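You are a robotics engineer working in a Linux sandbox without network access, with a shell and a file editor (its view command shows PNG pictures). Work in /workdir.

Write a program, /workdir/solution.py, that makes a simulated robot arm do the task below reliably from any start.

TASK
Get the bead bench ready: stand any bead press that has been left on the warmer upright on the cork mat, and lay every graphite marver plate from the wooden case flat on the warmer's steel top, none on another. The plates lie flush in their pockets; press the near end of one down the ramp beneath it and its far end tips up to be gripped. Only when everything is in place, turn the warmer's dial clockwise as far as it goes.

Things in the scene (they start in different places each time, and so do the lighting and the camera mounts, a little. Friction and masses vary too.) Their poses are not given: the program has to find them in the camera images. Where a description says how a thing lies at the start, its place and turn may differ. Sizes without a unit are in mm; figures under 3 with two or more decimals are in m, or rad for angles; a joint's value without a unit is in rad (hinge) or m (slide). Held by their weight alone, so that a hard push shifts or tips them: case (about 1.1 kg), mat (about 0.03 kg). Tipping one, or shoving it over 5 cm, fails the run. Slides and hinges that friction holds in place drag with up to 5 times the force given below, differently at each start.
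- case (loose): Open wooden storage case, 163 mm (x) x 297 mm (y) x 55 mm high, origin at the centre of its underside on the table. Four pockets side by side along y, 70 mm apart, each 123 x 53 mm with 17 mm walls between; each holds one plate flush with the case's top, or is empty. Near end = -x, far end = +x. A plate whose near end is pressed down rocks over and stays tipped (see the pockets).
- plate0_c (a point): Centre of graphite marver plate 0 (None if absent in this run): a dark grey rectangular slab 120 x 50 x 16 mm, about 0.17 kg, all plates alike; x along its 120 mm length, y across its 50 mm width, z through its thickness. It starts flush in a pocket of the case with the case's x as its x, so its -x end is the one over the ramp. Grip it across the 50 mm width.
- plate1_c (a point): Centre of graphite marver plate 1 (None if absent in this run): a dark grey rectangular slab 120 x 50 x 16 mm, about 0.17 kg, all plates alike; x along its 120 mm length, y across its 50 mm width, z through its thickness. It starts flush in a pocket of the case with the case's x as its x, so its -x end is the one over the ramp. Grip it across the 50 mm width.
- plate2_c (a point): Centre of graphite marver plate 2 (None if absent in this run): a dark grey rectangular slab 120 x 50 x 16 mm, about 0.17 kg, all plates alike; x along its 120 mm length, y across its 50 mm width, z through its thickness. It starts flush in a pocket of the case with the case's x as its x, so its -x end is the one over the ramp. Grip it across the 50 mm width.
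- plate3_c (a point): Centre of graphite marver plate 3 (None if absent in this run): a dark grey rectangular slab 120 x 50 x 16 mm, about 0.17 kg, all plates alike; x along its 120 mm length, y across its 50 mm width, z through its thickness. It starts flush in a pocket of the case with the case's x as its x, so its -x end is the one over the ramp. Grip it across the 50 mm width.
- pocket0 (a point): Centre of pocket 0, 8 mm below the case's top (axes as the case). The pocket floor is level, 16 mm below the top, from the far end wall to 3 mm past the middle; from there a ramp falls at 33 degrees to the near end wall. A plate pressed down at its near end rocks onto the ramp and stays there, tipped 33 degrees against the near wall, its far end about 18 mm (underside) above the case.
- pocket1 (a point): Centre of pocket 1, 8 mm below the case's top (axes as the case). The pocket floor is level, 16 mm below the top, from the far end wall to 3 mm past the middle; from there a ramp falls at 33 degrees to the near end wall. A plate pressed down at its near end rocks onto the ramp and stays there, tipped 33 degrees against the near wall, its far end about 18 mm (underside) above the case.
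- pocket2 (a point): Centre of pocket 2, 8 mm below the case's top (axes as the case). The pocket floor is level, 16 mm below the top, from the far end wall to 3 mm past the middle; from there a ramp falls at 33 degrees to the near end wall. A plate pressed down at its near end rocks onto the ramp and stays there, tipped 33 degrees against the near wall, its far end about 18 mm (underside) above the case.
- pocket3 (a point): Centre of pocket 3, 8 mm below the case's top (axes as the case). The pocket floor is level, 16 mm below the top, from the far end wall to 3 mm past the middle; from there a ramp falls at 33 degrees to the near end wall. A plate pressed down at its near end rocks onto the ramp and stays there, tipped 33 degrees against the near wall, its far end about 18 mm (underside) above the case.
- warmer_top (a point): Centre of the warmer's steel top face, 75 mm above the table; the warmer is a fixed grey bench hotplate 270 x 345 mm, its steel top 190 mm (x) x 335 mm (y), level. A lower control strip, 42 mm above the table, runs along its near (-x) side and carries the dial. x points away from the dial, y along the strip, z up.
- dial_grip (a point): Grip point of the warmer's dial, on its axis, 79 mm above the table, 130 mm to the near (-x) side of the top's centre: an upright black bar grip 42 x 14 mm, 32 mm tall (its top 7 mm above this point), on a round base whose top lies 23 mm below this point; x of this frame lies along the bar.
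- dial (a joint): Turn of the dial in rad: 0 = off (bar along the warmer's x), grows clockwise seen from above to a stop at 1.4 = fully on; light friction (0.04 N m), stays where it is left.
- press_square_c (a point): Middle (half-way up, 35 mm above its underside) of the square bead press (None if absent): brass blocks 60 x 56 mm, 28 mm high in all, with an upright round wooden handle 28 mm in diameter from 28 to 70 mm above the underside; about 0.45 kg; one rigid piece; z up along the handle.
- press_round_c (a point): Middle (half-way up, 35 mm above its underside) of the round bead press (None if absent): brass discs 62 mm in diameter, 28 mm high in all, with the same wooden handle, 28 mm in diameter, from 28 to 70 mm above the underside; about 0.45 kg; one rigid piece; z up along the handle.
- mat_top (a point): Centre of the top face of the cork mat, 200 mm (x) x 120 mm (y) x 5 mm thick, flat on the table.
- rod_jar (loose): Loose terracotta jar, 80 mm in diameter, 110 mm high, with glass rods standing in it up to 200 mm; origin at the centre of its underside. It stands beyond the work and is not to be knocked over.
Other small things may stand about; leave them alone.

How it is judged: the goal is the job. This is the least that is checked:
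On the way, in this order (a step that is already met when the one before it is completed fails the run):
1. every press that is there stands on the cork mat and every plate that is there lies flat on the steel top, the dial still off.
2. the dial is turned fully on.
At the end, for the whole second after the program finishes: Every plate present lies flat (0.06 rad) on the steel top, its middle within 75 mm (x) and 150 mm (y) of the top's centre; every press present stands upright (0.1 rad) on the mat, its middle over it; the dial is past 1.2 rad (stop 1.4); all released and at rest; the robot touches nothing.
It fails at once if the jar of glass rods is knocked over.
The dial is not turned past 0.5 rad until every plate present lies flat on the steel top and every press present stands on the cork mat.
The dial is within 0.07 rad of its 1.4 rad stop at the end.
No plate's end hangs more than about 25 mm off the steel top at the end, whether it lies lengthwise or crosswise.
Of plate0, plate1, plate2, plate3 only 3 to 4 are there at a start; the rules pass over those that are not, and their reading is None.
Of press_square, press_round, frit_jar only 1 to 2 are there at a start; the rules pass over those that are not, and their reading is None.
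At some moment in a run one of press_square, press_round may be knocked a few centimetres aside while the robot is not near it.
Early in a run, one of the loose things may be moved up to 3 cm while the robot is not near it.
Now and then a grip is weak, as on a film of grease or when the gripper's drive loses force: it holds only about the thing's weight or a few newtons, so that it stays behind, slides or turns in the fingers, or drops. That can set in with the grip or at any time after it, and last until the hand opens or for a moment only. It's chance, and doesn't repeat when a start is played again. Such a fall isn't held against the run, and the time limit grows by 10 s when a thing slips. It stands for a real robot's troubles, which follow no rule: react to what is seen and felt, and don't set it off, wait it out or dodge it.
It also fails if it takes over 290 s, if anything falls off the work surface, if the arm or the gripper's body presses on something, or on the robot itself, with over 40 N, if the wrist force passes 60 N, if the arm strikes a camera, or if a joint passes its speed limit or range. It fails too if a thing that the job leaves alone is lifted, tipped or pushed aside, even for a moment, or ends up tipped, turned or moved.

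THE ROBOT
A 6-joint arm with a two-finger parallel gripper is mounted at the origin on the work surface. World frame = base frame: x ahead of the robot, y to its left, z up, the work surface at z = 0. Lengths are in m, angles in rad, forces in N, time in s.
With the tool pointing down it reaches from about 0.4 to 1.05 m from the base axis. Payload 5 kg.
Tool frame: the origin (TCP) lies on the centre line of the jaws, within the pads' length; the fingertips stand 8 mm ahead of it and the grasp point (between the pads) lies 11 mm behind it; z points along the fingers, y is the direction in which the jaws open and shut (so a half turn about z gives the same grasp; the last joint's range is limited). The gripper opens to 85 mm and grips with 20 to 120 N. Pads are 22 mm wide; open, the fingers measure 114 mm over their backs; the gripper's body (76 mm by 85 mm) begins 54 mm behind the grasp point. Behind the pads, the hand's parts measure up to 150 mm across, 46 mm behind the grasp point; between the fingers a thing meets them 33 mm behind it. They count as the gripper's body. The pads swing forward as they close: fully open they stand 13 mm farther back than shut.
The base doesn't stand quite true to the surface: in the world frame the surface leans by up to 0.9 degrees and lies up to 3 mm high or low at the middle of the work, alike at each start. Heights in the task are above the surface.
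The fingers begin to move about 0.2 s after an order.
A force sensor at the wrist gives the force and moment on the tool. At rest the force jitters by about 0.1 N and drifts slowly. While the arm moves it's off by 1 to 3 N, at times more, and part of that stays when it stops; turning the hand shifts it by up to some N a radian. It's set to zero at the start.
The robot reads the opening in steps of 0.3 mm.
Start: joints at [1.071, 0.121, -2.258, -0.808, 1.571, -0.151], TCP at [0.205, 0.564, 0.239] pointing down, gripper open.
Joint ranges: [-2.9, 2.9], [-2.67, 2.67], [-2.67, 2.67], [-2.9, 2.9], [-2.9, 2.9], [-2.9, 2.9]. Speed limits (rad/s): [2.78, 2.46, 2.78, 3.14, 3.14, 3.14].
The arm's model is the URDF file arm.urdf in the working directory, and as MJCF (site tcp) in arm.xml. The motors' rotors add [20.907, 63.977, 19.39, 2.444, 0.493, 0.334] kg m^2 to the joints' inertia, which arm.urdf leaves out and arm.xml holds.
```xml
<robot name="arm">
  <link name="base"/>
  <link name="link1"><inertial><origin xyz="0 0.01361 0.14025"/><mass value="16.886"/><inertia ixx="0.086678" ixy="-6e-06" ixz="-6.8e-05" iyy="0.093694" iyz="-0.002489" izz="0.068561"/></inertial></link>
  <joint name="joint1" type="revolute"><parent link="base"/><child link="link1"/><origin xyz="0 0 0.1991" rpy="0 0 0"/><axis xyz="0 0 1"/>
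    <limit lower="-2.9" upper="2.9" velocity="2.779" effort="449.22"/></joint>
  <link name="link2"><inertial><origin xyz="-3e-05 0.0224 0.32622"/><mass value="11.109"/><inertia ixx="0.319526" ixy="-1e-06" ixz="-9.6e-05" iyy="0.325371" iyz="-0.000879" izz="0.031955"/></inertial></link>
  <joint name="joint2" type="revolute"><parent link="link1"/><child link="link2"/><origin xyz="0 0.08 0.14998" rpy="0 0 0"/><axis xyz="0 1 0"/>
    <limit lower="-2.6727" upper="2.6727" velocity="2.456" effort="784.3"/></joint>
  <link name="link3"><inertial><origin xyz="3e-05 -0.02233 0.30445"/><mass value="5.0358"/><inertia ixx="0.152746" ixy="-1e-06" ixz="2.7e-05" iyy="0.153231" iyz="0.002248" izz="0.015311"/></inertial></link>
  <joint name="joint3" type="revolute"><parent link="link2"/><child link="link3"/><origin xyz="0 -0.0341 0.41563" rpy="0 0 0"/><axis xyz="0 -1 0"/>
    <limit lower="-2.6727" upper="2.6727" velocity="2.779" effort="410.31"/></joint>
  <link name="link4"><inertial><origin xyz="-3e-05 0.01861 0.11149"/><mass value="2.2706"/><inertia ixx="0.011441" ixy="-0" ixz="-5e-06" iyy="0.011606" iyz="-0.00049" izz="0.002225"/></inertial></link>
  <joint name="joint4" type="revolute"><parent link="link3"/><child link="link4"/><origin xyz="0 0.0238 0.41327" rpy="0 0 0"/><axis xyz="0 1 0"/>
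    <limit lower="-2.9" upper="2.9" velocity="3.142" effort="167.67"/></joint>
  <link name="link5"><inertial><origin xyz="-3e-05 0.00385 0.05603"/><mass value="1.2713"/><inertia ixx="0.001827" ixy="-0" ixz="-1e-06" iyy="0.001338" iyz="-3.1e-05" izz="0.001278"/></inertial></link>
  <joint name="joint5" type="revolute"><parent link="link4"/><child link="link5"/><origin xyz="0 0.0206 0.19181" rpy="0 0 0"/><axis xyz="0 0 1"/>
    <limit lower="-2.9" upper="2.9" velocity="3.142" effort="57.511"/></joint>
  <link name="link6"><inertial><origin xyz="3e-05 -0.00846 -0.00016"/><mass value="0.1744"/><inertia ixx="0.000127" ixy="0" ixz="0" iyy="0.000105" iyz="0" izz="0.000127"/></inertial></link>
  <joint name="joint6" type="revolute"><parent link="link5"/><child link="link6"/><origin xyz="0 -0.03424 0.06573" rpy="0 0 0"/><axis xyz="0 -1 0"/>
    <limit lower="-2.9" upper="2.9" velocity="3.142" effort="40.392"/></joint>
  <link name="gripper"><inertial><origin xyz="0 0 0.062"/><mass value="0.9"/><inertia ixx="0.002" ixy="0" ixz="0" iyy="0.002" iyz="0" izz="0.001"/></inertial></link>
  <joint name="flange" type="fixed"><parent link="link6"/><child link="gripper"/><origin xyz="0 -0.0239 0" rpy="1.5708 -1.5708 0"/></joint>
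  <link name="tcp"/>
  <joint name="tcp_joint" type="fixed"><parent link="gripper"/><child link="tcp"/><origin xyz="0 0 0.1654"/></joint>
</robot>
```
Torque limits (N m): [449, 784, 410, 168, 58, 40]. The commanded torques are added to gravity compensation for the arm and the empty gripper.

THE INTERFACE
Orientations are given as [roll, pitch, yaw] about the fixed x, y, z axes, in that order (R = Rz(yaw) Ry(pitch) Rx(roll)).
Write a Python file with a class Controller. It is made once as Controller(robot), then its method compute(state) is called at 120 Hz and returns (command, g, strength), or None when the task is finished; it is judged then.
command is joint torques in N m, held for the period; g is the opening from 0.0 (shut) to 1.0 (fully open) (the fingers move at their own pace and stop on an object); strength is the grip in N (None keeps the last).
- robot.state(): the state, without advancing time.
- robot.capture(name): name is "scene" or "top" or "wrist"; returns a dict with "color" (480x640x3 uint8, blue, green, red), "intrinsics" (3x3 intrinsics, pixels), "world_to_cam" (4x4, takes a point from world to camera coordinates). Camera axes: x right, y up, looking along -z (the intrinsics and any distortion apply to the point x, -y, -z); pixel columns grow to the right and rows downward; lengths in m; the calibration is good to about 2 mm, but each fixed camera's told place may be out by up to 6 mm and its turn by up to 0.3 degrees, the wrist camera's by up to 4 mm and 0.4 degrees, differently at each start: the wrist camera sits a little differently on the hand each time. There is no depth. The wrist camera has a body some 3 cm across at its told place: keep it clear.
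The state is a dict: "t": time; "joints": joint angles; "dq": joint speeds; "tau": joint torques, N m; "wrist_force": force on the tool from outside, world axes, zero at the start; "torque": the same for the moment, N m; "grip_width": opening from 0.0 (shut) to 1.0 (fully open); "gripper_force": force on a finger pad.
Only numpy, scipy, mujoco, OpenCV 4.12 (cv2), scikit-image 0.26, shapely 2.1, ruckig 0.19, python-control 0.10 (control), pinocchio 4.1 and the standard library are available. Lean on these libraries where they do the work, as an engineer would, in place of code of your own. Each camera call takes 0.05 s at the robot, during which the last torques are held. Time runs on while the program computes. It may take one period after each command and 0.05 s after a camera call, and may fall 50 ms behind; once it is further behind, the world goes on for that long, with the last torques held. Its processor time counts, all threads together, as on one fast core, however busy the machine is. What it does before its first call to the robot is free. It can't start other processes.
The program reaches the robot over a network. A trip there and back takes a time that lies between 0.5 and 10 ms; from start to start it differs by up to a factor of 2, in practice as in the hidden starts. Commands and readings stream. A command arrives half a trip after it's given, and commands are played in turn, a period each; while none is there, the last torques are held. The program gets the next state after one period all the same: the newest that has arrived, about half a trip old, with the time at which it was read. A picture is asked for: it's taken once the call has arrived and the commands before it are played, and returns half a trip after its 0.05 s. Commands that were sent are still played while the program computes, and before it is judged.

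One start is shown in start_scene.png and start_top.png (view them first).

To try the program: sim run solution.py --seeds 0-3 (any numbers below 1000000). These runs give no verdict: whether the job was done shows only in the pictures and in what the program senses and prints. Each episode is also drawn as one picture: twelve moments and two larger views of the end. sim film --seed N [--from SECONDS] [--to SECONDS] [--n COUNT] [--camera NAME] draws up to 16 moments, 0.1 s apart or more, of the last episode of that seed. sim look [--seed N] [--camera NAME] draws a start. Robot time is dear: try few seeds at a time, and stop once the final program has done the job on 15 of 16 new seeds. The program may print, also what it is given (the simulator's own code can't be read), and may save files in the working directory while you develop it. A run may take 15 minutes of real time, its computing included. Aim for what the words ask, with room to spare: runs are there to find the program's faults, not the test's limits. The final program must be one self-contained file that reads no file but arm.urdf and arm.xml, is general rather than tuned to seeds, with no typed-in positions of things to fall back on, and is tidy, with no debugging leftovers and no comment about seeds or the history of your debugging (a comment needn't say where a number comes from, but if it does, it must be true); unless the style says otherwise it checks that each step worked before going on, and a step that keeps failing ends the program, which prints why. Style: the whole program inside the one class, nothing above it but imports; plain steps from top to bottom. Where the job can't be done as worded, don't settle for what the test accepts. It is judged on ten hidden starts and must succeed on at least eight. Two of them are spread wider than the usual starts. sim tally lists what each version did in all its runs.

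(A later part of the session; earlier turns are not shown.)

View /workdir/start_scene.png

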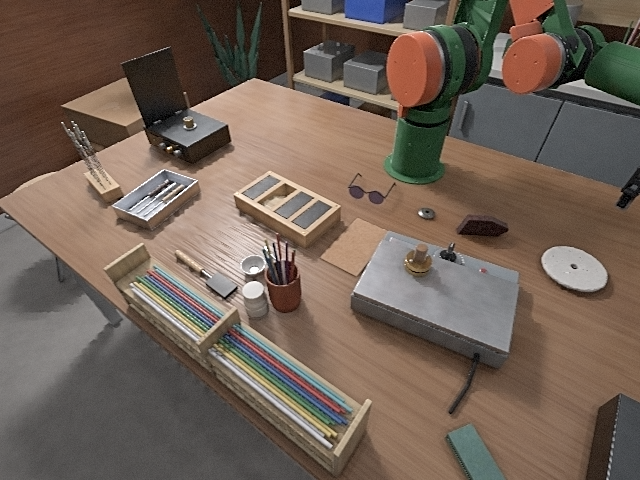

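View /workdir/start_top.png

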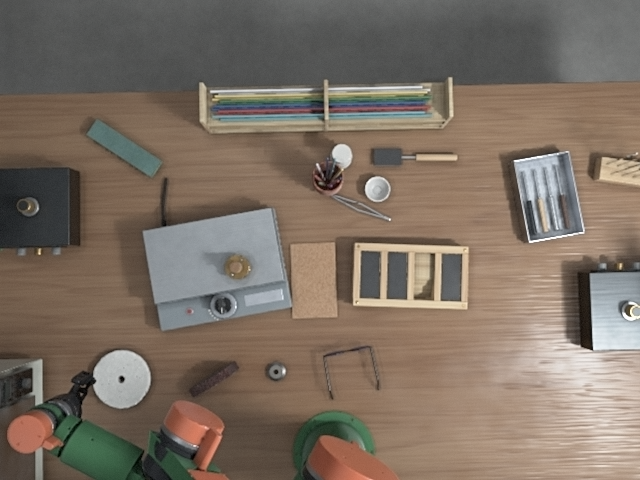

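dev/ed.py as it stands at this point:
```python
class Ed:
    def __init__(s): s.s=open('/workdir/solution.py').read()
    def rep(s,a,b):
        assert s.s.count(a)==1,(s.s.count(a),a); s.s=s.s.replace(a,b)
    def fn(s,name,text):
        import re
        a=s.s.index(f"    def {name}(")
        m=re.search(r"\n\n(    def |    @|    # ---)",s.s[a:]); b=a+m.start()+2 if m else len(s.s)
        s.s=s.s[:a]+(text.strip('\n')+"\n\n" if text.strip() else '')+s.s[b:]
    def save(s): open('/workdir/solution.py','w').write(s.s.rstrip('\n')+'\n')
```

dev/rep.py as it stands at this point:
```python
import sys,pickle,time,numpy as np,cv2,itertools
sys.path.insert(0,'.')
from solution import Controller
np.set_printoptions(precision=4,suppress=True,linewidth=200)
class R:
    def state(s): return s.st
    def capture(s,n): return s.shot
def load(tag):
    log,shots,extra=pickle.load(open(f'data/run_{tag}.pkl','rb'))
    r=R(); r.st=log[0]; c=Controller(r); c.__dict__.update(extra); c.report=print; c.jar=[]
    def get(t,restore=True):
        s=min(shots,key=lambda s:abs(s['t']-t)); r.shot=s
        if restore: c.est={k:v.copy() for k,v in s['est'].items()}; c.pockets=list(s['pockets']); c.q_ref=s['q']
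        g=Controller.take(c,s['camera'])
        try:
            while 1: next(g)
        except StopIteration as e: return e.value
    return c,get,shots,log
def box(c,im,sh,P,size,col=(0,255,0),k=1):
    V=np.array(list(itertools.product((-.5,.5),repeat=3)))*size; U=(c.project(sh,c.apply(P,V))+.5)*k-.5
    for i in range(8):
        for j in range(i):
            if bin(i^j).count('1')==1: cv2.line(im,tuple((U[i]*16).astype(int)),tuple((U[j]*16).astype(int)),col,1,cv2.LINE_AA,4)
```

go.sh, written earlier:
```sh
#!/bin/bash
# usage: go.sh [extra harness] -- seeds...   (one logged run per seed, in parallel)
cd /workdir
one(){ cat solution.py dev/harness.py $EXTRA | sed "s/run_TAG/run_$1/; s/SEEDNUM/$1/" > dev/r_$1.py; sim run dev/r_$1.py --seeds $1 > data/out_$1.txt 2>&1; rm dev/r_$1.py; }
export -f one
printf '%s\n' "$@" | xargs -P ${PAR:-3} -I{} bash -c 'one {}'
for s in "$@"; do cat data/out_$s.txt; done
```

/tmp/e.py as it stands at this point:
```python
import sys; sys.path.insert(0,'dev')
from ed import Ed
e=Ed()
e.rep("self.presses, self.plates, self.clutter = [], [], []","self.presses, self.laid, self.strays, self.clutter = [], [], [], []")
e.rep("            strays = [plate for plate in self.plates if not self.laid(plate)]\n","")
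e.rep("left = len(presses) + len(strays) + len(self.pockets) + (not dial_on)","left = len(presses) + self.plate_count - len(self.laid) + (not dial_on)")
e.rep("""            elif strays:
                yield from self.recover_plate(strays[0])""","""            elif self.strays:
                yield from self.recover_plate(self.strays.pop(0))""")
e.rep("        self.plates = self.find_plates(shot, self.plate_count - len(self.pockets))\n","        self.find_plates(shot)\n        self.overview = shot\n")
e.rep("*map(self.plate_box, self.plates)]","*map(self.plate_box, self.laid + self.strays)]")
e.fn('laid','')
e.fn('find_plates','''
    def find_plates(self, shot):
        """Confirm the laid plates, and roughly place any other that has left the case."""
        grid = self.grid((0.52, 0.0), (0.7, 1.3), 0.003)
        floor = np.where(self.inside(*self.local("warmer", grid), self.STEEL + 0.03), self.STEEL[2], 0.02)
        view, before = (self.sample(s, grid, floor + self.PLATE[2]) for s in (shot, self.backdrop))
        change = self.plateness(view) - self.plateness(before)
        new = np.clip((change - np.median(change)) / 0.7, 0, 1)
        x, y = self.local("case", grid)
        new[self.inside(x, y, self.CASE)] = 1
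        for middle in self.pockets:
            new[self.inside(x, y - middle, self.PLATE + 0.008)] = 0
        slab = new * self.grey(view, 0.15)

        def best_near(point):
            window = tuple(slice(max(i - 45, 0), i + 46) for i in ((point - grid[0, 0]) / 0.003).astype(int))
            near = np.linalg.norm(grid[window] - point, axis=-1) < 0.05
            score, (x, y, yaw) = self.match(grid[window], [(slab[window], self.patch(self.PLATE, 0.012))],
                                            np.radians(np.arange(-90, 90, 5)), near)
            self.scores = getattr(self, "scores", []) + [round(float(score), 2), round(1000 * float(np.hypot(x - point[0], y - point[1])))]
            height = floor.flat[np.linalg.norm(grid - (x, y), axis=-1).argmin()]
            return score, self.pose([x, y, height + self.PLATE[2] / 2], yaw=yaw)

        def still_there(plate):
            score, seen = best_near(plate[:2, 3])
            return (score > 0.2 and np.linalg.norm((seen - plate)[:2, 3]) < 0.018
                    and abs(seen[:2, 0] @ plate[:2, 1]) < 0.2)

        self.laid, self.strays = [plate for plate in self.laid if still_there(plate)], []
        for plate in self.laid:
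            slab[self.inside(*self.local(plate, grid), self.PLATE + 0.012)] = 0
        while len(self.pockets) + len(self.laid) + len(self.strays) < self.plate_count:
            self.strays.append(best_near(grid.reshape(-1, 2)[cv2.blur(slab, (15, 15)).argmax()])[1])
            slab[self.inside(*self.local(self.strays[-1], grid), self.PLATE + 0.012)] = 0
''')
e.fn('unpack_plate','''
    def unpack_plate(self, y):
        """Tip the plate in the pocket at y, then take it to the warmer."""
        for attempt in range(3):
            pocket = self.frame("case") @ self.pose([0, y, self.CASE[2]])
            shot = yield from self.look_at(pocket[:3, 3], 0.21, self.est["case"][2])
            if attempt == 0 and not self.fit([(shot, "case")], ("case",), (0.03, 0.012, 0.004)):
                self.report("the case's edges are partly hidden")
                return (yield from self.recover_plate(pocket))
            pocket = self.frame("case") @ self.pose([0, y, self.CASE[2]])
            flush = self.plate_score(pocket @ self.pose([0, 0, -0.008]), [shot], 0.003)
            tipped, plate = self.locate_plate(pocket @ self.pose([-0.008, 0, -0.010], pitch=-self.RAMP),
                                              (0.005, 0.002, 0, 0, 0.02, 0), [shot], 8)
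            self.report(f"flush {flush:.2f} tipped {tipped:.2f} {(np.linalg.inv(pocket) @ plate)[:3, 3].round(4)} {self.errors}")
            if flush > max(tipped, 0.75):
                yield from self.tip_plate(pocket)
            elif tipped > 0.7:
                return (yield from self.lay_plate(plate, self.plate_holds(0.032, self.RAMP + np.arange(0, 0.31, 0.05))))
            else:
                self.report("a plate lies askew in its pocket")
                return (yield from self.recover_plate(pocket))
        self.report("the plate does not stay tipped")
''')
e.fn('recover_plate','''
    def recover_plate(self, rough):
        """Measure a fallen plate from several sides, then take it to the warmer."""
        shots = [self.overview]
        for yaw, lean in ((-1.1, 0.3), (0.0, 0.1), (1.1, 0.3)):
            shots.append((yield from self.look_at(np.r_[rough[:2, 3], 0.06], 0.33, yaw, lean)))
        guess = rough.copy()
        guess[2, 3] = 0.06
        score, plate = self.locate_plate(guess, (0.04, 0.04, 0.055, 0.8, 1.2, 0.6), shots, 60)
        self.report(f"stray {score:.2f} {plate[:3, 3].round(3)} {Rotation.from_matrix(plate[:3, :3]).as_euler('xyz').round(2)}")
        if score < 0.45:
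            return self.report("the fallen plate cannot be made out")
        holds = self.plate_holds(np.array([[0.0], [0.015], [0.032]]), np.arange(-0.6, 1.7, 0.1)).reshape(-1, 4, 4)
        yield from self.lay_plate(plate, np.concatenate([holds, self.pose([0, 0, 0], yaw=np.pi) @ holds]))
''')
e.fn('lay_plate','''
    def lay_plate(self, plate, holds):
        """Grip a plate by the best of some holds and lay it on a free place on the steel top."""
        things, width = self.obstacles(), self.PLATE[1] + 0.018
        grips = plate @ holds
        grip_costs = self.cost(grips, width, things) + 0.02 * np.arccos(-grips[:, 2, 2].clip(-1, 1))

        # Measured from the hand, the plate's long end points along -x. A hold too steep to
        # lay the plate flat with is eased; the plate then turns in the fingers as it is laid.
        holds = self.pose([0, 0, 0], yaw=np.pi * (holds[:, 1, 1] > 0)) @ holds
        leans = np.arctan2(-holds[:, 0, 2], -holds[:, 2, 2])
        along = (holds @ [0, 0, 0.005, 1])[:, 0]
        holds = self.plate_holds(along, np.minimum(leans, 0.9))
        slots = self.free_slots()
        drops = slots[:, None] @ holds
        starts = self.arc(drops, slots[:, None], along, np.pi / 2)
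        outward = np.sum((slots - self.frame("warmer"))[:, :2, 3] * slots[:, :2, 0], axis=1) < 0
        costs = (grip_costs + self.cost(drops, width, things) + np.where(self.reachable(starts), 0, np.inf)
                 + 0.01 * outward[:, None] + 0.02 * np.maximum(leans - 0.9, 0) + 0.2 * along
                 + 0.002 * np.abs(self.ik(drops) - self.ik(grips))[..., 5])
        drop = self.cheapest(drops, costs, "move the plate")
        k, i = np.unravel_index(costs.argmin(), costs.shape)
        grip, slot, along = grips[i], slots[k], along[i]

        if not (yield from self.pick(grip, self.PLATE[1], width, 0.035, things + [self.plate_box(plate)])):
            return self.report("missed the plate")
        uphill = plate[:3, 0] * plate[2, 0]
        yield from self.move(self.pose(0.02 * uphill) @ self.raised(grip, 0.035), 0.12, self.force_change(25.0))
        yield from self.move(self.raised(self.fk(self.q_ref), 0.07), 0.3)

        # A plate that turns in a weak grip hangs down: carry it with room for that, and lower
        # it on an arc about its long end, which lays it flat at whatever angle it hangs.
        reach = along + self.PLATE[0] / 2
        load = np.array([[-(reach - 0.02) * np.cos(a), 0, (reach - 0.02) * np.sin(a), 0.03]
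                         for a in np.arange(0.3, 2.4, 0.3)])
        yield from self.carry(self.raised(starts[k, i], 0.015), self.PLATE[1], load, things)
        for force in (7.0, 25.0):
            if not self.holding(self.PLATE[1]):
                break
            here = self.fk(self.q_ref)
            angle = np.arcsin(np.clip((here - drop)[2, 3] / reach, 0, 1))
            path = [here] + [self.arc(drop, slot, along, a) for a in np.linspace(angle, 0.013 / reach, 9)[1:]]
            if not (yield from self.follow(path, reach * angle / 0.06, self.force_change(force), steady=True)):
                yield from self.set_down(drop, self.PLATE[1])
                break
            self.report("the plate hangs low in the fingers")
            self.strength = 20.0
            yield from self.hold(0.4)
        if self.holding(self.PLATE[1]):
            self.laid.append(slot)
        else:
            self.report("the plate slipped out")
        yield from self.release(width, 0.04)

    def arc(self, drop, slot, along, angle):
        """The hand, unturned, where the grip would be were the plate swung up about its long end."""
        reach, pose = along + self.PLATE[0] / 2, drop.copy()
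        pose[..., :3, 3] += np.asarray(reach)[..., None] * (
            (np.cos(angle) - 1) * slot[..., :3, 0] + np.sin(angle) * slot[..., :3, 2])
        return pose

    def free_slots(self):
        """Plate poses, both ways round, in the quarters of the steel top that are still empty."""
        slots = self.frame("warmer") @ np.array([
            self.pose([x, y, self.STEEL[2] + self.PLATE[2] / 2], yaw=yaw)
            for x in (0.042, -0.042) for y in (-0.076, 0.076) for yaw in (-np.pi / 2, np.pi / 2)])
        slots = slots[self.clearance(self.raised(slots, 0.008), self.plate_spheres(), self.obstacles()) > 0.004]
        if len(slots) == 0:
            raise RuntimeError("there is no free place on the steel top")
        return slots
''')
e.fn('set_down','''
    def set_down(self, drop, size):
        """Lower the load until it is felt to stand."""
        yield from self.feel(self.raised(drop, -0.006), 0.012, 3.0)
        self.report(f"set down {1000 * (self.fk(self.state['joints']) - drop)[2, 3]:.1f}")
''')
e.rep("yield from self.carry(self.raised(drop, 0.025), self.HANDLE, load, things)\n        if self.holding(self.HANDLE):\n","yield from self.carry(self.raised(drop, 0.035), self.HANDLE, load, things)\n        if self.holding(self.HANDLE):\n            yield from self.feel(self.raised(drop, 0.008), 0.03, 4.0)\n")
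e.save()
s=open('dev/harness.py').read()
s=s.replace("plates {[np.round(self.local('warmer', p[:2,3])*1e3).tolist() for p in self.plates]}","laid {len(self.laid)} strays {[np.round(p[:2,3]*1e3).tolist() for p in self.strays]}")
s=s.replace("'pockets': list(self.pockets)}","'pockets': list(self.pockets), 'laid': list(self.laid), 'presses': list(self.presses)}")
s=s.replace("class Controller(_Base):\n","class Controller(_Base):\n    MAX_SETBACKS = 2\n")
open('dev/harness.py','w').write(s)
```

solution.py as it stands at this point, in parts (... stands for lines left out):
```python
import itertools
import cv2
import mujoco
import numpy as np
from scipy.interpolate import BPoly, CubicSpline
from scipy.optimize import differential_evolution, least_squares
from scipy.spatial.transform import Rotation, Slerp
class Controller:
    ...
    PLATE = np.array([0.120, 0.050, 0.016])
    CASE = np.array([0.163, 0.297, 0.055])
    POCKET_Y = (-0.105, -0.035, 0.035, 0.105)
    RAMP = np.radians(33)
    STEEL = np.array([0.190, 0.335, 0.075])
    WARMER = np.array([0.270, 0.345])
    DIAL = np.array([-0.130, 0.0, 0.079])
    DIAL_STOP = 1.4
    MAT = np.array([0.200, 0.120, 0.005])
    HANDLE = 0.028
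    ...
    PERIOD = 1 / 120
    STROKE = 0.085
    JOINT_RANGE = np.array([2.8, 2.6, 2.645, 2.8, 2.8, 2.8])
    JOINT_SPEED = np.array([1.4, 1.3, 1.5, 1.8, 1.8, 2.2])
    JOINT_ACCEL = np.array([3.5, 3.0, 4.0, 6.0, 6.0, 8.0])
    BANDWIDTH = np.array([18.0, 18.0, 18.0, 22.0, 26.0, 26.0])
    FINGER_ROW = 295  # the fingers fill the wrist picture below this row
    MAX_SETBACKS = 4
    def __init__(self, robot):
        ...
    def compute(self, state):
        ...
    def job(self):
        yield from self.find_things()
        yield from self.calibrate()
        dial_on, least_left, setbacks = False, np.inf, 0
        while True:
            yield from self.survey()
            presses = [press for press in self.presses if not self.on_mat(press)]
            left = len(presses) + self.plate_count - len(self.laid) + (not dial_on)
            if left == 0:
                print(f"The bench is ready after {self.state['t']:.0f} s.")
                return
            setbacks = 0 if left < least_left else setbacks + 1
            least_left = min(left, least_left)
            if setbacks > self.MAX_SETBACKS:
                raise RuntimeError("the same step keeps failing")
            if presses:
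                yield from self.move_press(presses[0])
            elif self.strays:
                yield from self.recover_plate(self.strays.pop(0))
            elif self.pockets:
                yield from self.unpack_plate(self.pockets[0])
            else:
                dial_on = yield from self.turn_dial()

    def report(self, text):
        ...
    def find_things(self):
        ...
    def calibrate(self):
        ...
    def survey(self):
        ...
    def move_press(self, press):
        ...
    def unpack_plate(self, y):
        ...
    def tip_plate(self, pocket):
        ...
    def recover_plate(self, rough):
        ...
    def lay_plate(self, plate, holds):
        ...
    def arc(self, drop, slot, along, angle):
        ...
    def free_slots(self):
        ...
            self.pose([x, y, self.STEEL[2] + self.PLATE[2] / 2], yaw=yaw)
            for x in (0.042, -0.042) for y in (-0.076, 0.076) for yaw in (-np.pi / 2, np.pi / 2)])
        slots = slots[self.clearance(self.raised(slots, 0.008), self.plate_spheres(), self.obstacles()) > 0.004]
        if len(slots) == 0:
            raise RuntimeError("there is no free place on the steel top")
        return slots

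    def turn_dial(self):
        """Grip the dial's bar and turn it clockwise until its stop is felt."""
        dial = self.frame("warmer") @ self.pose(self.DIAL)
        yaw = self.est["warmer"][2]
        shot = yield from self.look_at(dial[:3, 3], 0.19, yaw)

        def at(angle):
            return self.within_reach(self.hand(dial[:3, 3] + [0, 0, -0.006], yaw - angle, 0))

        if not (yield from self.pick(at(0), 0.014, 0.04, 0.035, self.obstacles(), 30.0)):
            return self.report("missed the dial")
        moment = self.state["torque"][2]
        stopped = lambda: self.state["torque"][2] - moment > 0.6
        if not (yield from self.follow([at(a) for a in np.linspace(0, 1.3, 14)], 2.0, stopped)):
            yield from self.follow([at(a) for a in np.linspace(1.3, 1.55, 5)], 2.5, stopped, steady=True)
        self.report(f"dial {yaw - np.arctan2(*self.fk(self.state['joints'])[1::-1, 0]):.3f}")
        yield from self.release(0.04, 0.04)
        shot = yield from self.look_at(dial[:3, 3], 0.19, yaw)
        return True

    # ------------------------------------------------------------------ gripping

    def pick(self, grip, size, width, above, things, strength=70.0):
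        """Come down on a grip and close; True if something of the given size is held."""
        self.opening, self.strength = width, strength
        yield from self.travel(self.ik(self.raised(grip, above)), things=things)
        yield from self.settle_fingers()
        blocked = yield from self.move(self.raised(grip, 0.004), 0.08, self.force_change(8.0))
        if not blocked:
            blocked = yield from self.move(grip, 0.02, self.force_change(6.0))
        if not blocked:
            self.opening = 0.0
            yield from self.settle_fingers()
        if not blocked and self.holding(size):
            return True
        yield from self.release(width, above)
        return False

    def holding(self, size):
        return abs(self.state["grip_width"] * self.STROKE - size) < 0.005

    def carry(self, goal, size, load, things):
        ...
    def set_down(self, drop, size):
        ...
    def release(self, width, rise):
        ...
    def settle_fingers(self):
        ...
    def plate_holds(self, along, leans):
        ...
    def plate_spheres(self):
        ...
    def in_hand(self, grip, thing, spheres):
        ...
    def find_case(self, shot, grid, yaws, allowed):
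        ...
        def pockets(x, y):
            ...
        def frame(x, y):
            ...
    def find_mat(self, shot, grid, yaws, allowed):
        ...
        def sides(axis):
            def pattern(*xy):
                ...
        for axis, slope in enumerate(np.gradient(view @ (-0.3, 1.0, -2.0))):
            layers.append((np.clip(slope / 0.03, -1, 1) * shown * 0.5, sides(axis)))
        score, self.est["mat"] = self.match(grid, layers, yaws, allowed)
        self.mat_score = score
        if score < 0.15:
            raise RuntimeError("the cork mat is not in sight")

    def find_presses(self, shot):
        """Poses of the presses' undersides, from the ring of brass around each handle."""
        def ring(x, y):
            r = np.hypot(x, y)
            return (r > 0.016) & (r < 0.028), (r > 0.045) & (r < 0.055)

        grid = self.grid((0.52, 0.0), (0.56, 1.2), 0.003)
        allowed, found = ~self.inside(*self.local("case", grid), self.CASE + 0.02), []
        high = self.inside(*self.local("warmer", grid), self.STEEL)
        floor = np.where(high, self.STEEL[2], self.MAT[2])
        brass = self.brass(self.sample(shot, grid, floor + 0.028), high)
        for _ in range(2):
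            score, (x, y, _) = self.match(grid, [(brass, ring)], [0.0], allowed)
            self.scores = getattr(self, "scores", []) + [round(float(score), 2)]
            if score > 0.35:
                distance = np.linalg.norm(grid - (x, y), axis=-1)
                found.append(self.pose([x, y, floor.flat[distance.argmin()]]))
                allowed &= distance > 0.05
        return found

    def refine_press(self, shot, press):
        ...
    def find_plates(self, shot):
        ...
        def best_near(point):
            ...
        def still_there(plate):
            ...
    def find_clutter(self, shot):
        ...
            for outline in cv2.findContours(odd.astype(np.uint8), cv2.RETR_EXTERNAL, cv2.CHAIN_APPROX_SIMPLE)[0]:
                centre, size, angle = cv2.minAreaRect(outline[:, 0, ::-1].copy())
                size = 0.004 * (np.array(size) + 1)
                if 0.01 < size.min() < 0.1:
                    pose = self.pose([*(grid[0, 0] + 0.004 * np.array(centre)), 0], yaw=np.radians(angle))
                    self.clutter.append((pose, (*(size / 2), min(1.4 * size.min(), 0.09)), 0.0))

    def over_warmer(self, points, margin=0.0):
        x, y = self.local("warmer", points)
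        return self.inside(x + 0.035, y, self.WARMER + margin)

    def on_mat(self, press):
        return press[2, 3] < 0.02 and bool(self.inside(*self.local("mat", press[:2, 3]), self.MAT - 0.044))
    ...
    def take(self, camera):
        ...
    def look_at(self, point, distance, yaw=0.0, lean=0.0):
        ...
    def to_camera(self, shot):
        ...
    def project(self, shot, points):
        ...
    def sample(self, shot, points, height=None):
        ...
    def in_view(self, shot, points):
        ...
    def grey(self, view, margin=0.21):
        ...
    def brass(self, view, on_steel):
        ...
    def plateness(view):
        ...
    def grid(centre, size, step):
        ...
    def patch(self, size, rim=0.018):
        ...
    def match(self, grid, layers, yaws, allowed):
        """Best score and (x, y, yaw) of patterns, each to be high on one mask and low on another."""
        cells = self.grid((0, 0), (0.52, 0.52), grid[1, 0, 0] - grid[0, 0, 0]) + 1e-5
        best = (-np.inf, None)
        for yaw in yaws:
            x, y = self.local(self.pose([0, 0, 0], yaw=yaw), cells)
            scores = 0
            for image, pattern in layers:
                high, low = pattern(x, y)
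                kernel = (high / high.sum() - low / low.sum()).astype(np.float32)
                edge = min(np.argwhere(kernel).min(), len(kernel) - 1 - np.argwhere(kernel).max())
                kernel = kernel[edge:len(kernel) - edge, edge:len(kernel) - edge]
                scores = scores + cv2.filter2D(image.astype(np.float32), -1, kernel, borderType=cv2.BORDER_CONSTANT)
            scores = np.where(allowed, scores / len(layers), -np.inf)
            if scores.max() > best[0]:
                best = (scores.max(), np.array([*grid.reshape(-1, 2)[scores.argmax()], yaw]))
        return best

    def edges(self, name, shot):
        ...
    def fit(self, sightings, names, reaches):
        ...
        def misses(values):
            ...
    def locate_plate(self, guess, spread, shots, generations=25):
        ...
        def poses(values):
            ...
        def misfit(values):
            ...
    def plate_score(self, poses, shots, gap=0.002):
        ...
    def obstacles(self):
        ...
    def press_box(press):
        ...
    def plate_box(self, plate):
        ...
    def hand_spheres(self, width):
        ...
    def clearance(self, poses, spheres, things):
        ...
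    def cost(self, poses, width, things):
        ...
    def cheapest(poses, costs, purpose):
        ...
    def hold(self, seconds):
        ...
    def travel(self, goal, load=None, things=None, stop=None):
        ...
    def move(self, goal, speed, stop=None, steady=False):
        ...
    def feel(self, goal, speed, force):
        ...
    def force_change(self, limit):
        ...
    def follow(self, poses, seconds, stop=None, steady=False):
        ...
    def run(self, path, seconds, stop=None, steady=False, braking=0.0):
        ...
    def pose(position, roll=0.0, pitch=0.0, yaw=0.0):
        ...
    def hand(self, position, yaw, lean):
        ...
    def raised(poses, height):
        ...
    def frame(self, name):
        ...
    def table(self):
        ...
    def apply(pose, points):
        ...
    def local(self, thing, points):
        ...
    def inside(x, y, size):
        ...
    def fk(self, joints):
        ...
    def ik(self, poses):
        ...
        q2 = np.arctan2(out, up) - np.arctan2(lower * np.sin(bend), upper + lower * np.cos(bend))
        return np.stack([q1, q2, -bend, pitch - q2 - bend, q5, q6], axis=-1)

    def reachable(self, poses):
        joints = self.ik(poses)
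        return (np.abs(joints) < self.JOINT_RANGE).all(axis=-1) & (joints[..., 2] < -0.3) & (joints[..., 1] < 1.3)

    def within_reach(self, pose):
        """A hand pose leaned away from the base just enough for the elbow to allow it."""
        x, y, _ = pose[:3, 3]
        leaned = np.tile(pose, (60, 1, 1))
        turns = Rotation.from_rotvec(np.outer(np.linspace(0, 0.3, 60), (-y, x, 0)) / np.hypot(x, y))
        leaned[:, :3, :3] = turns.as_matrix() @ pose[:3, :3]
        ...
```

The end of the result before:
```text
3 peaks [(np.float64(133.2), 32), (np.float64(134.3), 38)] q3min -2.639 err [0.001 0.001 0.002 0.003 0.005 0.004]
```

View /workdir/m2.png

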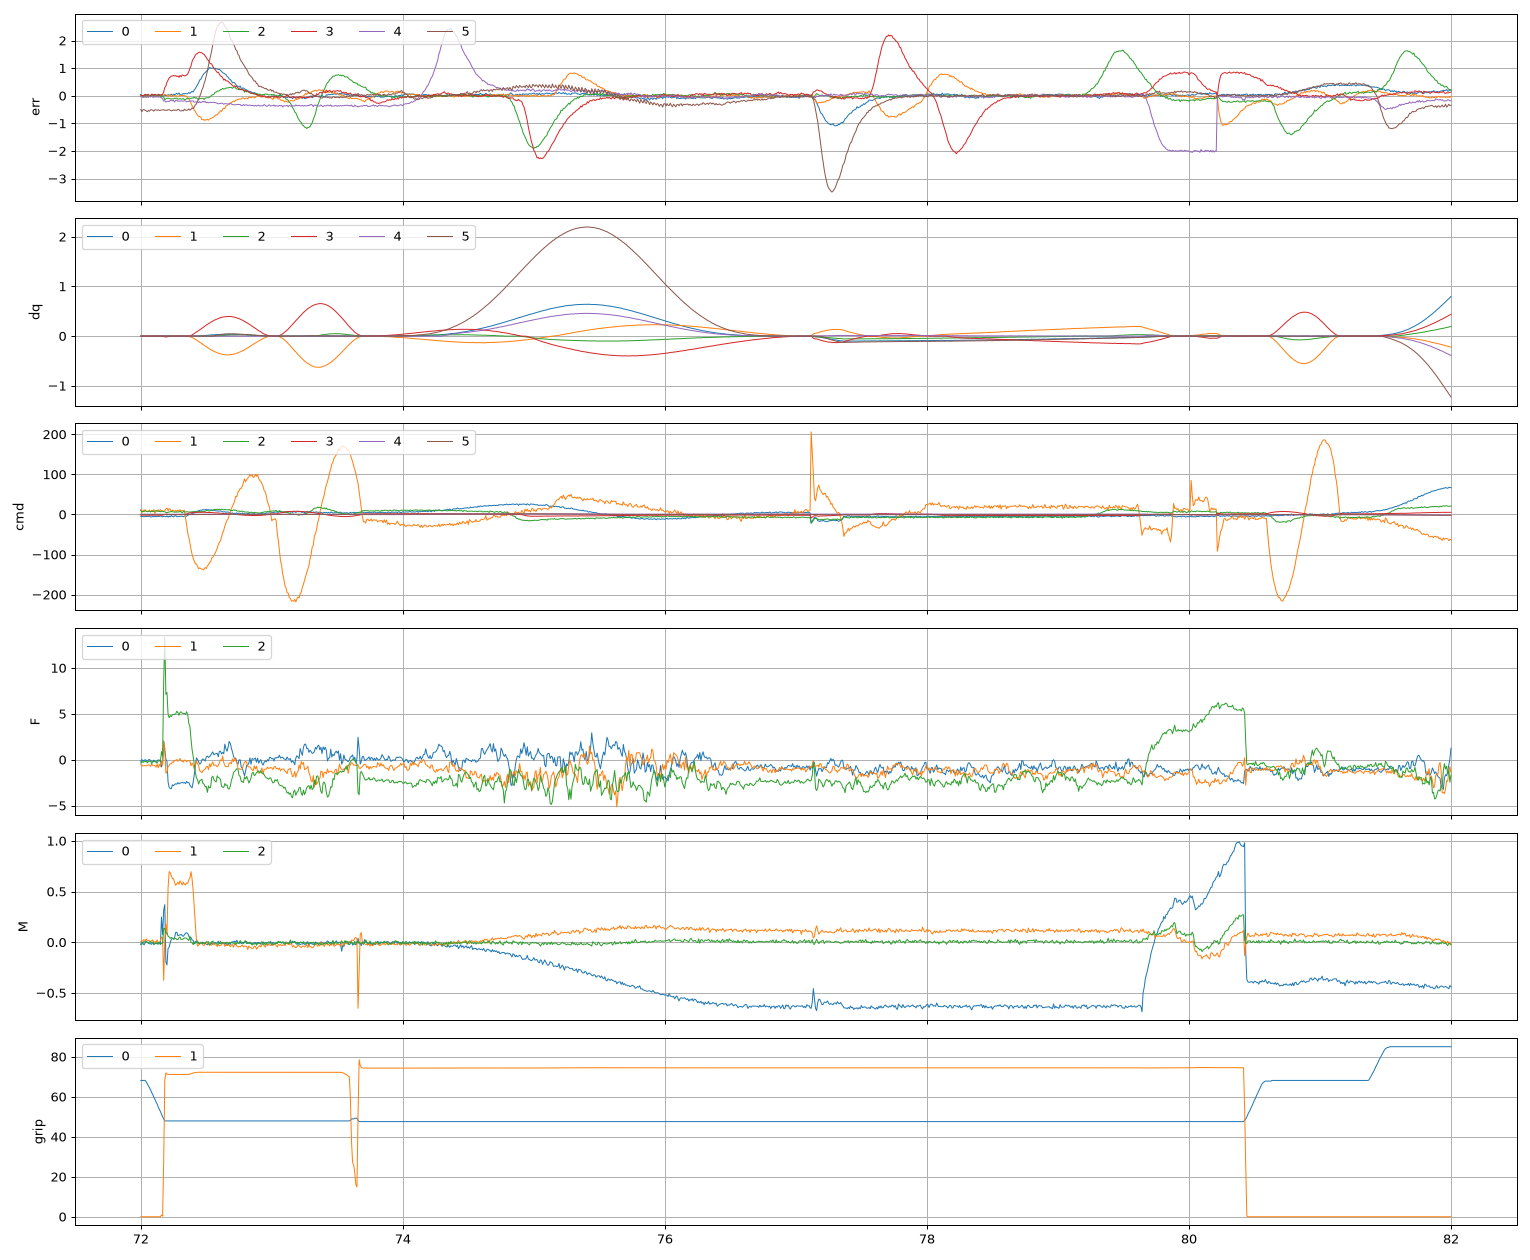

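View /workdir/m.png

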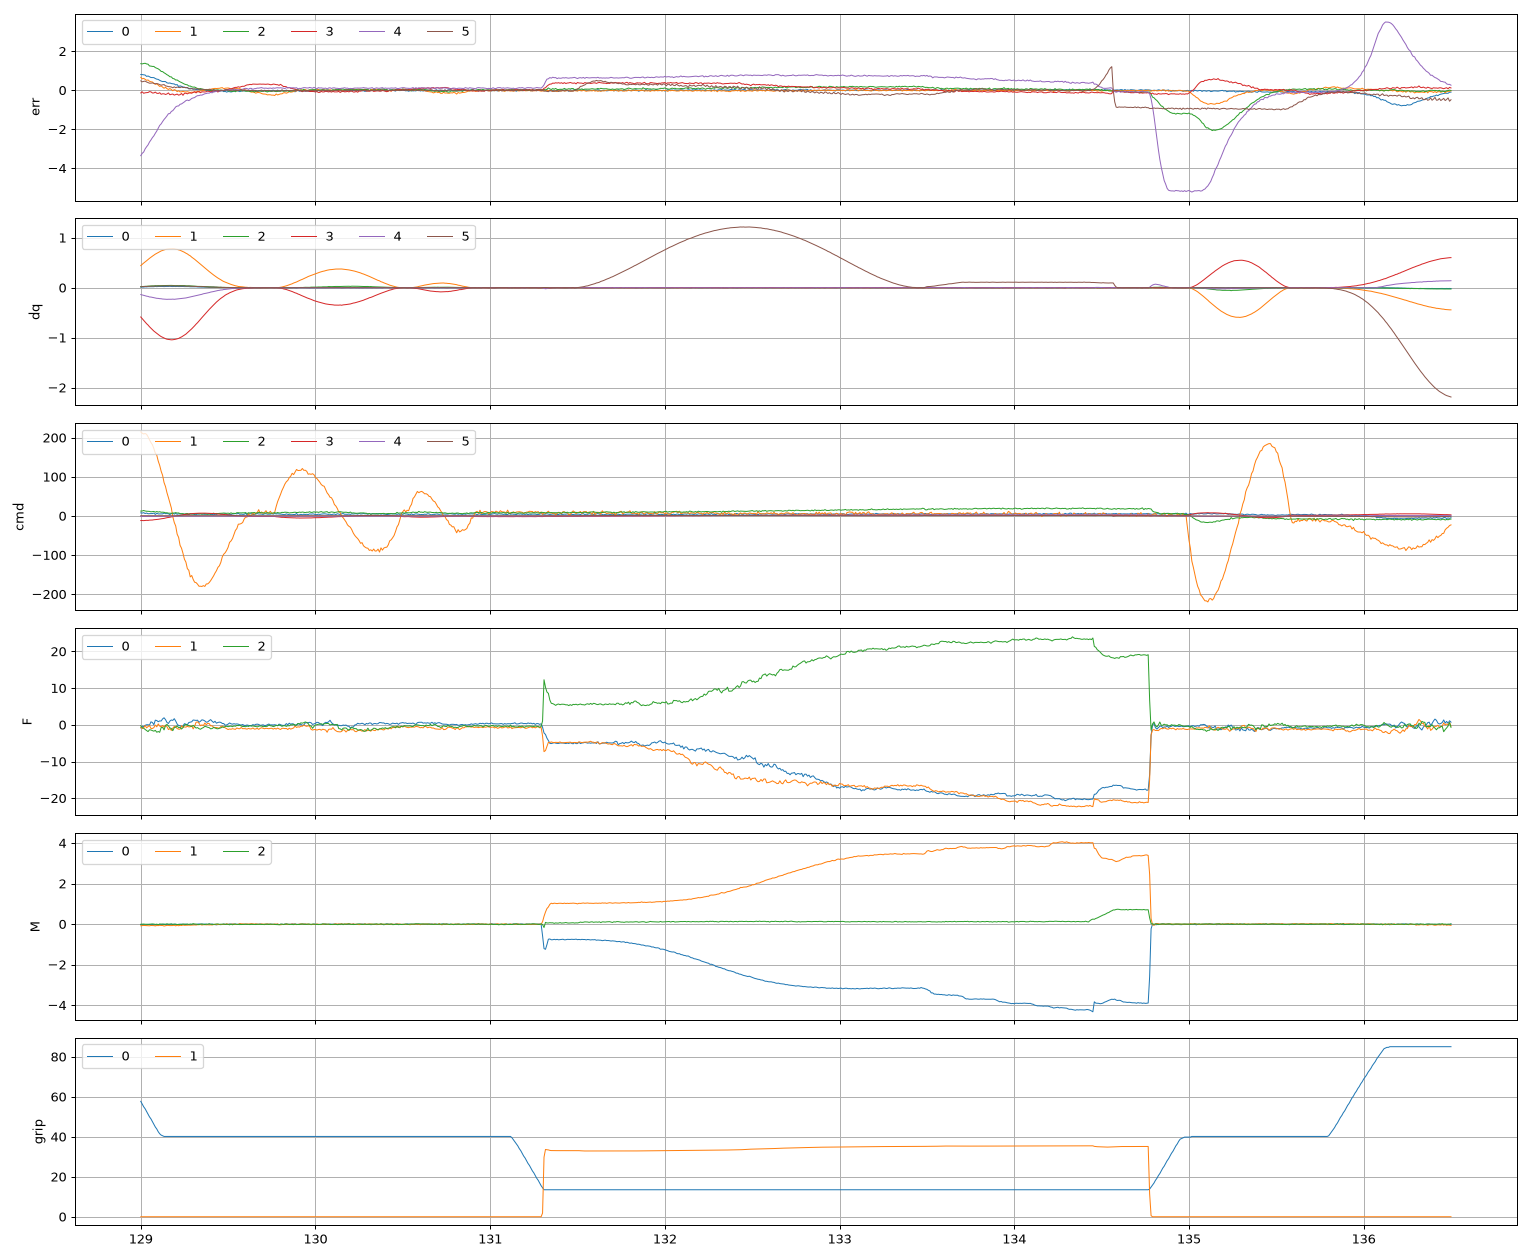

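```bash
cd /workdir; cat > /tmp/e.py <<'E'
import sys; sys.path.insert(0,'dev')
from ed import Ed
e=Ed()
e.fn('turn_dial','''
    def turn_dial(self):
        """Turn the dial clockwise until its stop is felt; True if it is then seen to be there."""
        centre = self.apply(self.frame("warmer"), self.DIAL + (0, 0, -0.006))
        yaw = self.est["warmer"][2]
        angle = self.read_dial((yield from self.look_at(centre, 0.19, yaw)))
        tilt = self.least_tilt(self.hand(centre, yaw, 0))

        def grip():
            return self.pose(centre) @ tilt @ self.hand([0, 0, 0], yaw - angle, 0)

        self.opening = 0.04
        yield from self.travel(self.ik(self.raised(grip(), 0.035)))
        yield from self.hold(0.2)
        force, moment = self.state["wrist_force"], self.state["torque"][2]
        if not (yield from self.pick(grip(), 0.014, 0.04, 0.035, self.obstacles(), 30.0)):
            return self.report("missed the dial")
        presses = self.find_presses((yield from self.take("top")), self.est["mat"][:2], (0.3, 0.3))
        if sum(map(self.on_mat, presses)) < self.press_count:
            yield from self.release(0.04, 0.04)
            return self.report("a press has left the mat; the dial stays as it is")

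        # The hand gives way to sideways forces, so that it turns about the dial's true axis.
        speed, stopped = 0.0, False
        while not stopped and angle < self.DIAL_STOP + 0.2:
            speed = min(speed + 2.0 * self.PERIOD, np.clip(3.0 * (self.DIAL_STOP - 0.06 - angle), 0.1, 0.7))
            angle += speed * self.PERIOD
            centre = centre + 0.0003 * np.clip(self.state["wrist_force"] - force, -20, 20) * self.PERIOD
            joints = np.clip(self.ik(grip()), -self.JOINT_RANGE - 0.01, self.JOINT_RANGE + 0.01)
            yield joints, np.array([0, 0, 0, 0, 0, speed]), np.zeros(6)
            stopped = self.state["torque"][2] - moment > 0.5
        yield from self.release(0.04, 0.04)
        seen = self.read_dial((yield from self.look_at(centre, 0.19, yaw)))
        self.report(f"dial felt {stopped} at {angle:.3f} seen {seen:.3f}")
        return stopped and angle > self.DIAL_STOP - 0.1 and seen > self.DIAL_STOP - 0.1
''')
e.fn('within_reach','''
    def least_tilt(self, pose):
        """The smallest lean away from the base with which the elbow allows a hand pose."""
        x, y, _ = pose[:3, 3]
        tilts = np.tile(np.eye(4), (40, 1, 1))
        tilts[:, :3, :3] = Rotation.from_rotvec(
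            np.outer(np.linspace(0, 0.3, 40), (-y, x, 0)) / np.hypot(x, y)).as_matrix()
        poses = self.pose(pose[:3, 3]) @ tilts @ self.pose(-pose[:3, 3]) @ pose
        possible = self.reachable(poses) & self.reachable(self.raised(poses, 0.035))
        return self.cheapest(tilts, np.where(possible, np.arange(40), np.inf), "turn the dial")
''')
e.rep('''    def over_warmer(''','''    def read_dial(self, shot):
        """The dial's turn, from the white pointer on top of its black bar."""
        def pointer(x, y):
            return self.inside(x + 0.012, y, (0.013, 0.002)), self.inside(x, y, (0.04, 0.009)) & (np.abs(y) > 0.002)

        centre, yaw = self.apply(self.frame("warmer"), self.DIAL)[:2], self.est["warmer"][2]
        grid = self.grid(centre, (0.06, 0.06), 0.0004)
        brightness = self.sample(shot, grid, self.DIAL[2] + 0.007)[..., 0]
        score, (x, y, seen) = self.match(grid, [(brightness, pointer)], yaw - np.arange(-0.1, 1.55, 0.02),
                                         np.linalg.norm(grid - centre, axis=-1) < 0.003)
        self.report(f"pointer {score:.2f} {yaw - seen:.2f} {(np.array([x, y]) - centre).round(4)}")
        if score < 0.25:
            raise RuntimeError("the dial's pointer is not in sight")
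        return np.clip(yaw - seen, 0, self.DIAL_STOP)

    def over_warmer(''')
e.rep('''        cells = self.grid((0, 0), (0.52, 0.52), grid[1, 0, 0] - grid[0, 0, 0]) + 1e-5
''','''        step = grid[1, 0, 0] - grid[0, 0, 0]
        cells = self.grid((0, 0), (150 * step, 150 * step), step) + 1e-5
''')
e.rep("def find_presses(self, shot):","def find_presses(self, shot, centre=(0.52, 0.0), size=(0.56, 1.2)):")
e.rep("grid = self.grid((0.52, 0.0), (0.56, 1.2), 0.003)","grid = self.grid(centre, size, 0.003)")
e.rep("elif tipped > 0.7:","elif tipped > 0.62:")
e.rep("dial_on = yield from self.turn_dial()","dial_on = bool((yield from self.turn_dial()))")
e.save()
E
python /tmp/e.py; cat > dev/v11.py <<'E'
import sys; sys.path.insert(0,'dev')
from rep import *
c,get,shots,log=load(3)
for t in (128.5,137.6):
    sh=get(t); t0=time.time(); print(c.read_dial(sh),time.time()-t0)
E
python dev/v11.py
cat > dev/drop.py <<'E'


_Logged = Controller
class Controller(_Logged):
    """Dev only: lets go of things on purpose to exercise the recovery."""
    MAX_SETBACKS = 3
    rng = np.random.default_rng(SEEDNUM + int(os.environ.get('DS', 0)))
    when = None; skip = False; armed = True
    def compute(self, state):
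        r = super().compute(state)
        if r is None: return r
        t, w = state['t'], state['grip_width'] * .085
        if self.opening > 0: self.armed = True; self.when = None
        if self.armed and self.opening == 0 and self.strength == 70 and state['gripper_force'] > 40 and w > .02:
            self.armed = False
            if not self.skip:
                plate = w > .04
                self.when = t + (self.rng.uniform(0.2, 4.2) if plate else self.rng.uniform(0.8, 2.6))
                self.kind = self.rng.choice(['drop', 'drop', 'turn']) if plate else 'drop'
                self.w = w; self.report(f"FORCED {self.kind} at {self.when:.1f}")
            self.skip = not self.skip
        if self.when and self.when < t < self.when + (0.35 if self.kind == 'drop' else 0.06):
            return r[0], (self.w + (0.006 if self.kind == 'drop' else 0.0022)) / .085, r[2]
        return r
E
time EXTRA=dev/drop.py dev/go.sh 1 6 9
```

```text
pointer 0.92 -0.04 [0.0004 0.0004]
0.0 0.1974198818206787
pointer 0.87 1.44 [-0.0016  0.    ]
1.4 0.19328069686889648
seed 1: ran (121.66 s, 3.38 s of it while the program computed)
  peaks (forces smoothed over 0.04 s; joint_speed as a share of its limit): {'wrist_N': 31.72, 'joint_speed': 0.7}
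  printed:
    0.2 s: 3 plates and 1 presses
    11.8 s: calib [0.25, 0.39, 0.68, 0.52, 0.25] {'wrist': [-2.0, -1.0, 0.5, -1.8, 2.0, 0.4], 'table': [6.3, -2.6, 12.0]}
    14.0 s: survey pockets [-0.105, -0.035, 0.105] scores [0.93, 0.21] presses [[-7.0, 225.0]] laid 0 strays []
    16.1 s: blobs [3204.0] [array([-0.0026, -0.0017])]
    18.9 s: FORCED drop at 20.6
    21.5 s: set down 34.6
    25.6 s: survey pockets [-0.105, -0.035, 0.105] scores [0.82, 0.21] presses [[1.0, -3.0]] laid 0 strays []
    30.2 s: flush 1.00 tipped 0.48 [-0.0038  0.0008 -0.0073] [0.93]
    33.4 s: pressed -18.1
    35.0 s: flush 0.40 tipped 0.68 [-0.01    0.0003 -0.0113] [0.93]
    45.9 s: set down 0.8
    48.0 s: survey pockets [-0.035, 0.105] scores [0.87, 0.21, 0.48, 6] presses [[-28.0, -40.0]] laid 1 strays []
    51.3 s: blobs [8.0, 2930.0] [array([-0.0005, -0.002 ])]
    54.1 s: FORCED drop at 56.7
    57.3 s: set down 7.1
    61.1 s: survey pockets [-0.035, 0.105] scores [0.81, 0.21, 0.49, 6] presses [[1.0, 0.0]] laid 1 strays []
    65.6 s: flush 1.00 tipped 0.46 [-0.0039  0.0001 -0.0073] [0.5]
    68.9 s: pressed -18.2
    70.6 s: flush 0.45 tipped 0.69 [-0.0098 -0.0004 -0.0112] [0.5]
    81.2 s: set down 1.4
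    84.7 s: survey pockets [0.105] scores [0.81, 0.2, 0.48, 6, 0.47, 1] presses [[1.0, 0.0]] laid 2 strays []
    88.6 s: flush 1.00 tipped 0.46 [-0.0039 -0.0008 -0.0073] [0.97]
    91.9 s: pressed -17.8
    93.7 s: flush 0.38 tipped 0.64 [-0.0116 -0.0001 -0.0123] [0.97]
    96.4 s: FORCED turn at 97.2
    103.2 s: set down 10.1
    105.5 s: survey pockets [] scores [0.81, 0.21, 0.48, 6, 0.46, 1, 0.48, 1] presses [[1.0, 0.0]] laid 3 strays []
    107.6 s: pointer 0.76 -0.02 [0.0004 0.0012]
    117.6 s: pointer 0.73 1.36 [-0.0004  0.0004]
    117.6 s: dial felt True at 1.408 seen 1.360
    119.5 s: survey pockets [] scores [0.81, 0.21, 0.48, 6, 0.47, 1, 0.48, 1] presses [[1.0, 0.0]] laid 3 strays []
    The bench is ready after 120 s.
seed 1 drawn, picture: /workdir/pics/film_30_1.png
1 run
seed 6: ran (67.37 s, 2.53 s of it while the program computed)
  peaks (forces smoothed over 0.04 s; joint_speed as a share of its limit): {'wrist_N': 18.11, 'joint_speed': 0.7}
  printed:
    0.2 s: 4 plates and 2 presses
    11.7 s: calib [0.34, 0.39, 0.39, 0.56, 0.28] {'wrist': [1.3, -0.7, 3.7, -1.3, 0.3, 0.9], 'table': [4.8, -3.4, 9.2]}
    13.9 s: survey pockets [-0.105, -0.035, 0.035, 0.105] scores [0.82, 0.79] presses [[136.0, 323.0], [56.0, 246.0]] laid 0 strays []
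    15.9 s: blobs [3566.5, 1328.0] [array([-0.0035,  0.002 ])]
    18.5 s: FORCED drop at 20.3
    21.0 s: the press slipped out
    24.9 s: survey pockets [-0.105, -0.035, 0.035, 0.105] scores [0.78, 0.75] presses [[53.0, 243.0], [70.0, 46.0]] laid 0 strays []
    26.9 s: blobs [3224.5] [array([-0.0005,  0.0029])]
    34.3 s: set down -0.2
    38.0 s: survey pockets [-0.105, -0.035, 0.035, 0.105] scores [0.83, 0.74] presses [[-9.0, -0.0], [70.0, 46.0]] laid 0 strays []
    40.8 s: blobs [3818.0, 2248.5] [array([-0.0033,  0.0024])]
    44.2 s: FORCED drop at 45.6
    46.5 s: the press slipped out
    50.3 s: survey pockets [-0.105, -0.035, 0.035, 0.105] scores [0.85, 0.48] presses [[-0.0, 3.0], [260.0, 29.0]] laid 0 strays []
    52.9 s: blobs [2426.0] []
    52.9 s: the press is not where it was
    55.4 s: survey pockets [-0.105, -0.035, 0.035, 0.105] scores [0.86, 0.49] presses [[-0.0, 3.0], [260.0, 29.0]] laid 0 strays []
    58.0 s: blobs [2421.0] []
    58.0 s: the press is not where it was
    60.5 s: survey pockets [-0.105, -0.035, 0.035, 0.105] scores [0.86, 0.48] presses [[-0.0, 3.0], [260.0, 29.0]] laid 0 strays []
    63.1 s: blobs [2436.0] []
    63.1 s: the press is not where it was
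    65.6 s: survey pockets [-0.105, -0.035, 0.035, 0.105] scores [0.85, 0.48] presses [[-0.0, 3.0], [260.0, 29.0]] laid 0 strays []
    Stopped at 66 s: the same step keeps failing
seed 6 drawn, picture: /workdir/pics/film_31_6.png
1 run
seed 9: ran (101.93 s, 5.53 s of it while the program computed)
  peaks (forces smoothed over 0.04 s; joint_speed as a share of its limit): {'wrist_N': 9.44, 'joint_speed': 0.7}
  printed:
    0.2 s: 4 plates and 1 presses
    9.0 s: calib [0.46, 0.56, 0.62, 0.67, 0.32] {'wrist': [1.8, 0.5, 2.3, 0.3, -1.7, 0.1], 'table': [4.4, -1.5, 8.5]}
    13.1 s: survey pockets [-0.105, -0.035, 0.035, 0.105] scores [0.92, 0.16] presses [[-64.0, -285.0]] laid 0 strays []
    17.3 s: blobs [3257.5] [array([-0.0022, -0.0018])]
    20.0 s: FORCED drop at 22.3
    22.7 s: set down 31.3
    26.5 s: survey pockets [-0.105, -0.035, 0.035, 0.105] scores [0.97, 0.16] presses [[2.0, 1.0]] laid 0 strays []
    28.8 s: flush 1.00 tipped 0.51 [-0.0114  0.0014 -0.0122] [0.48]
    31.8 s: pressed -17.5
    33.4 s: flush 0.34 tipped 0.55 [-0.0103  0.0006 -0.0115] [0.48]
    33.4 s: a plate lies askew in its pocket
    38.4 s: stray 0.45 [0.557 0.196 0.038] [ 0.13 -0.77  0.27]
    48.9 s: set down 7.6
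    53.9 s: survey pockets [-0.035, 0.035, 0.105] scores [0.98, 0.16, 0.61, 4] presses [[-35.0, -37.0]] laid 1 strays []
    56.0 s: flush 1.00 tipped 0.48 [-0.0047  0.0005 -0.0079] [0.59]
    58.9 s: pressed -17.3
    60.6 s: flush 0.36 tipped 0.57 [-0.0102  0.0003 -0.0114] [0.59]
    60.6 s: a plate lies askew in its pocket
    65.6 s: stray 0.42 [0.535 0.261 0.049] [-0.42 -0.72  0.25]
    65.6 s: the fallen plate cannot be made out
    68.1 s: survey pockets [-0.035, 0.035, 0.105] scores [0.98, 0.16, 0.61, 4] presses [[-35.0, -37.0]] laid 1 strays []
    70.2 s: flush 0.36 tipped 0.56 [-0.0097  0.     -0.0111] [0.56]
    70.2 s: a plate lies askew in its pocket
    75.1 s: stray 0.43 [0.536 0.261 0.041] [ 0.06 -0.82  0.31]
    75.1 s: the fallen plate cannot be made out
    77.6 s: survey pockets [-0.035, 0.035, 0.105] scores [0.98, 0.16, 0.61, 4] presses [[-35.0, -37.0]] laid 1 strays []
    79.7 s: flush 0.35 tipped 0.57 [-0.0097 -0.0001 -0.0111] [0.48]
    79.7 s: a plate lies askew in its pocket
    84.7 s: stray 0.44 [0.536 0.261 0.041] [ 0.06 -0.82  0.31]
    84.7 s: the fallen plate cannot be made out
    87.2 s: survey pockets [-0.035, 0.035, 0.105] scores [0.98, 0.16, 0.61, 4] presses [[-32.0, -40.0]] laid 1 strays []
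    90.5 s: blobs [3332.5] [array([-0.0045,  0.002 ])]
    94.1 s: FORCED drop at 95.4
    96.3 s: the press slipped out
    100.0 s: survey pockets [-0.035, 0.035, 0.105] scores [0.96, 0.16, 0.61, 4] presses [[46.0, 59.0]] laid 1 strays []
    Stopped at 100 s: the same step keeps failing
seed 9 drawn, picture: /workdir/pics/film_32_9.png
1 run

real	3m2.901s
user	0m0.117s
sys	0m0.039s
```

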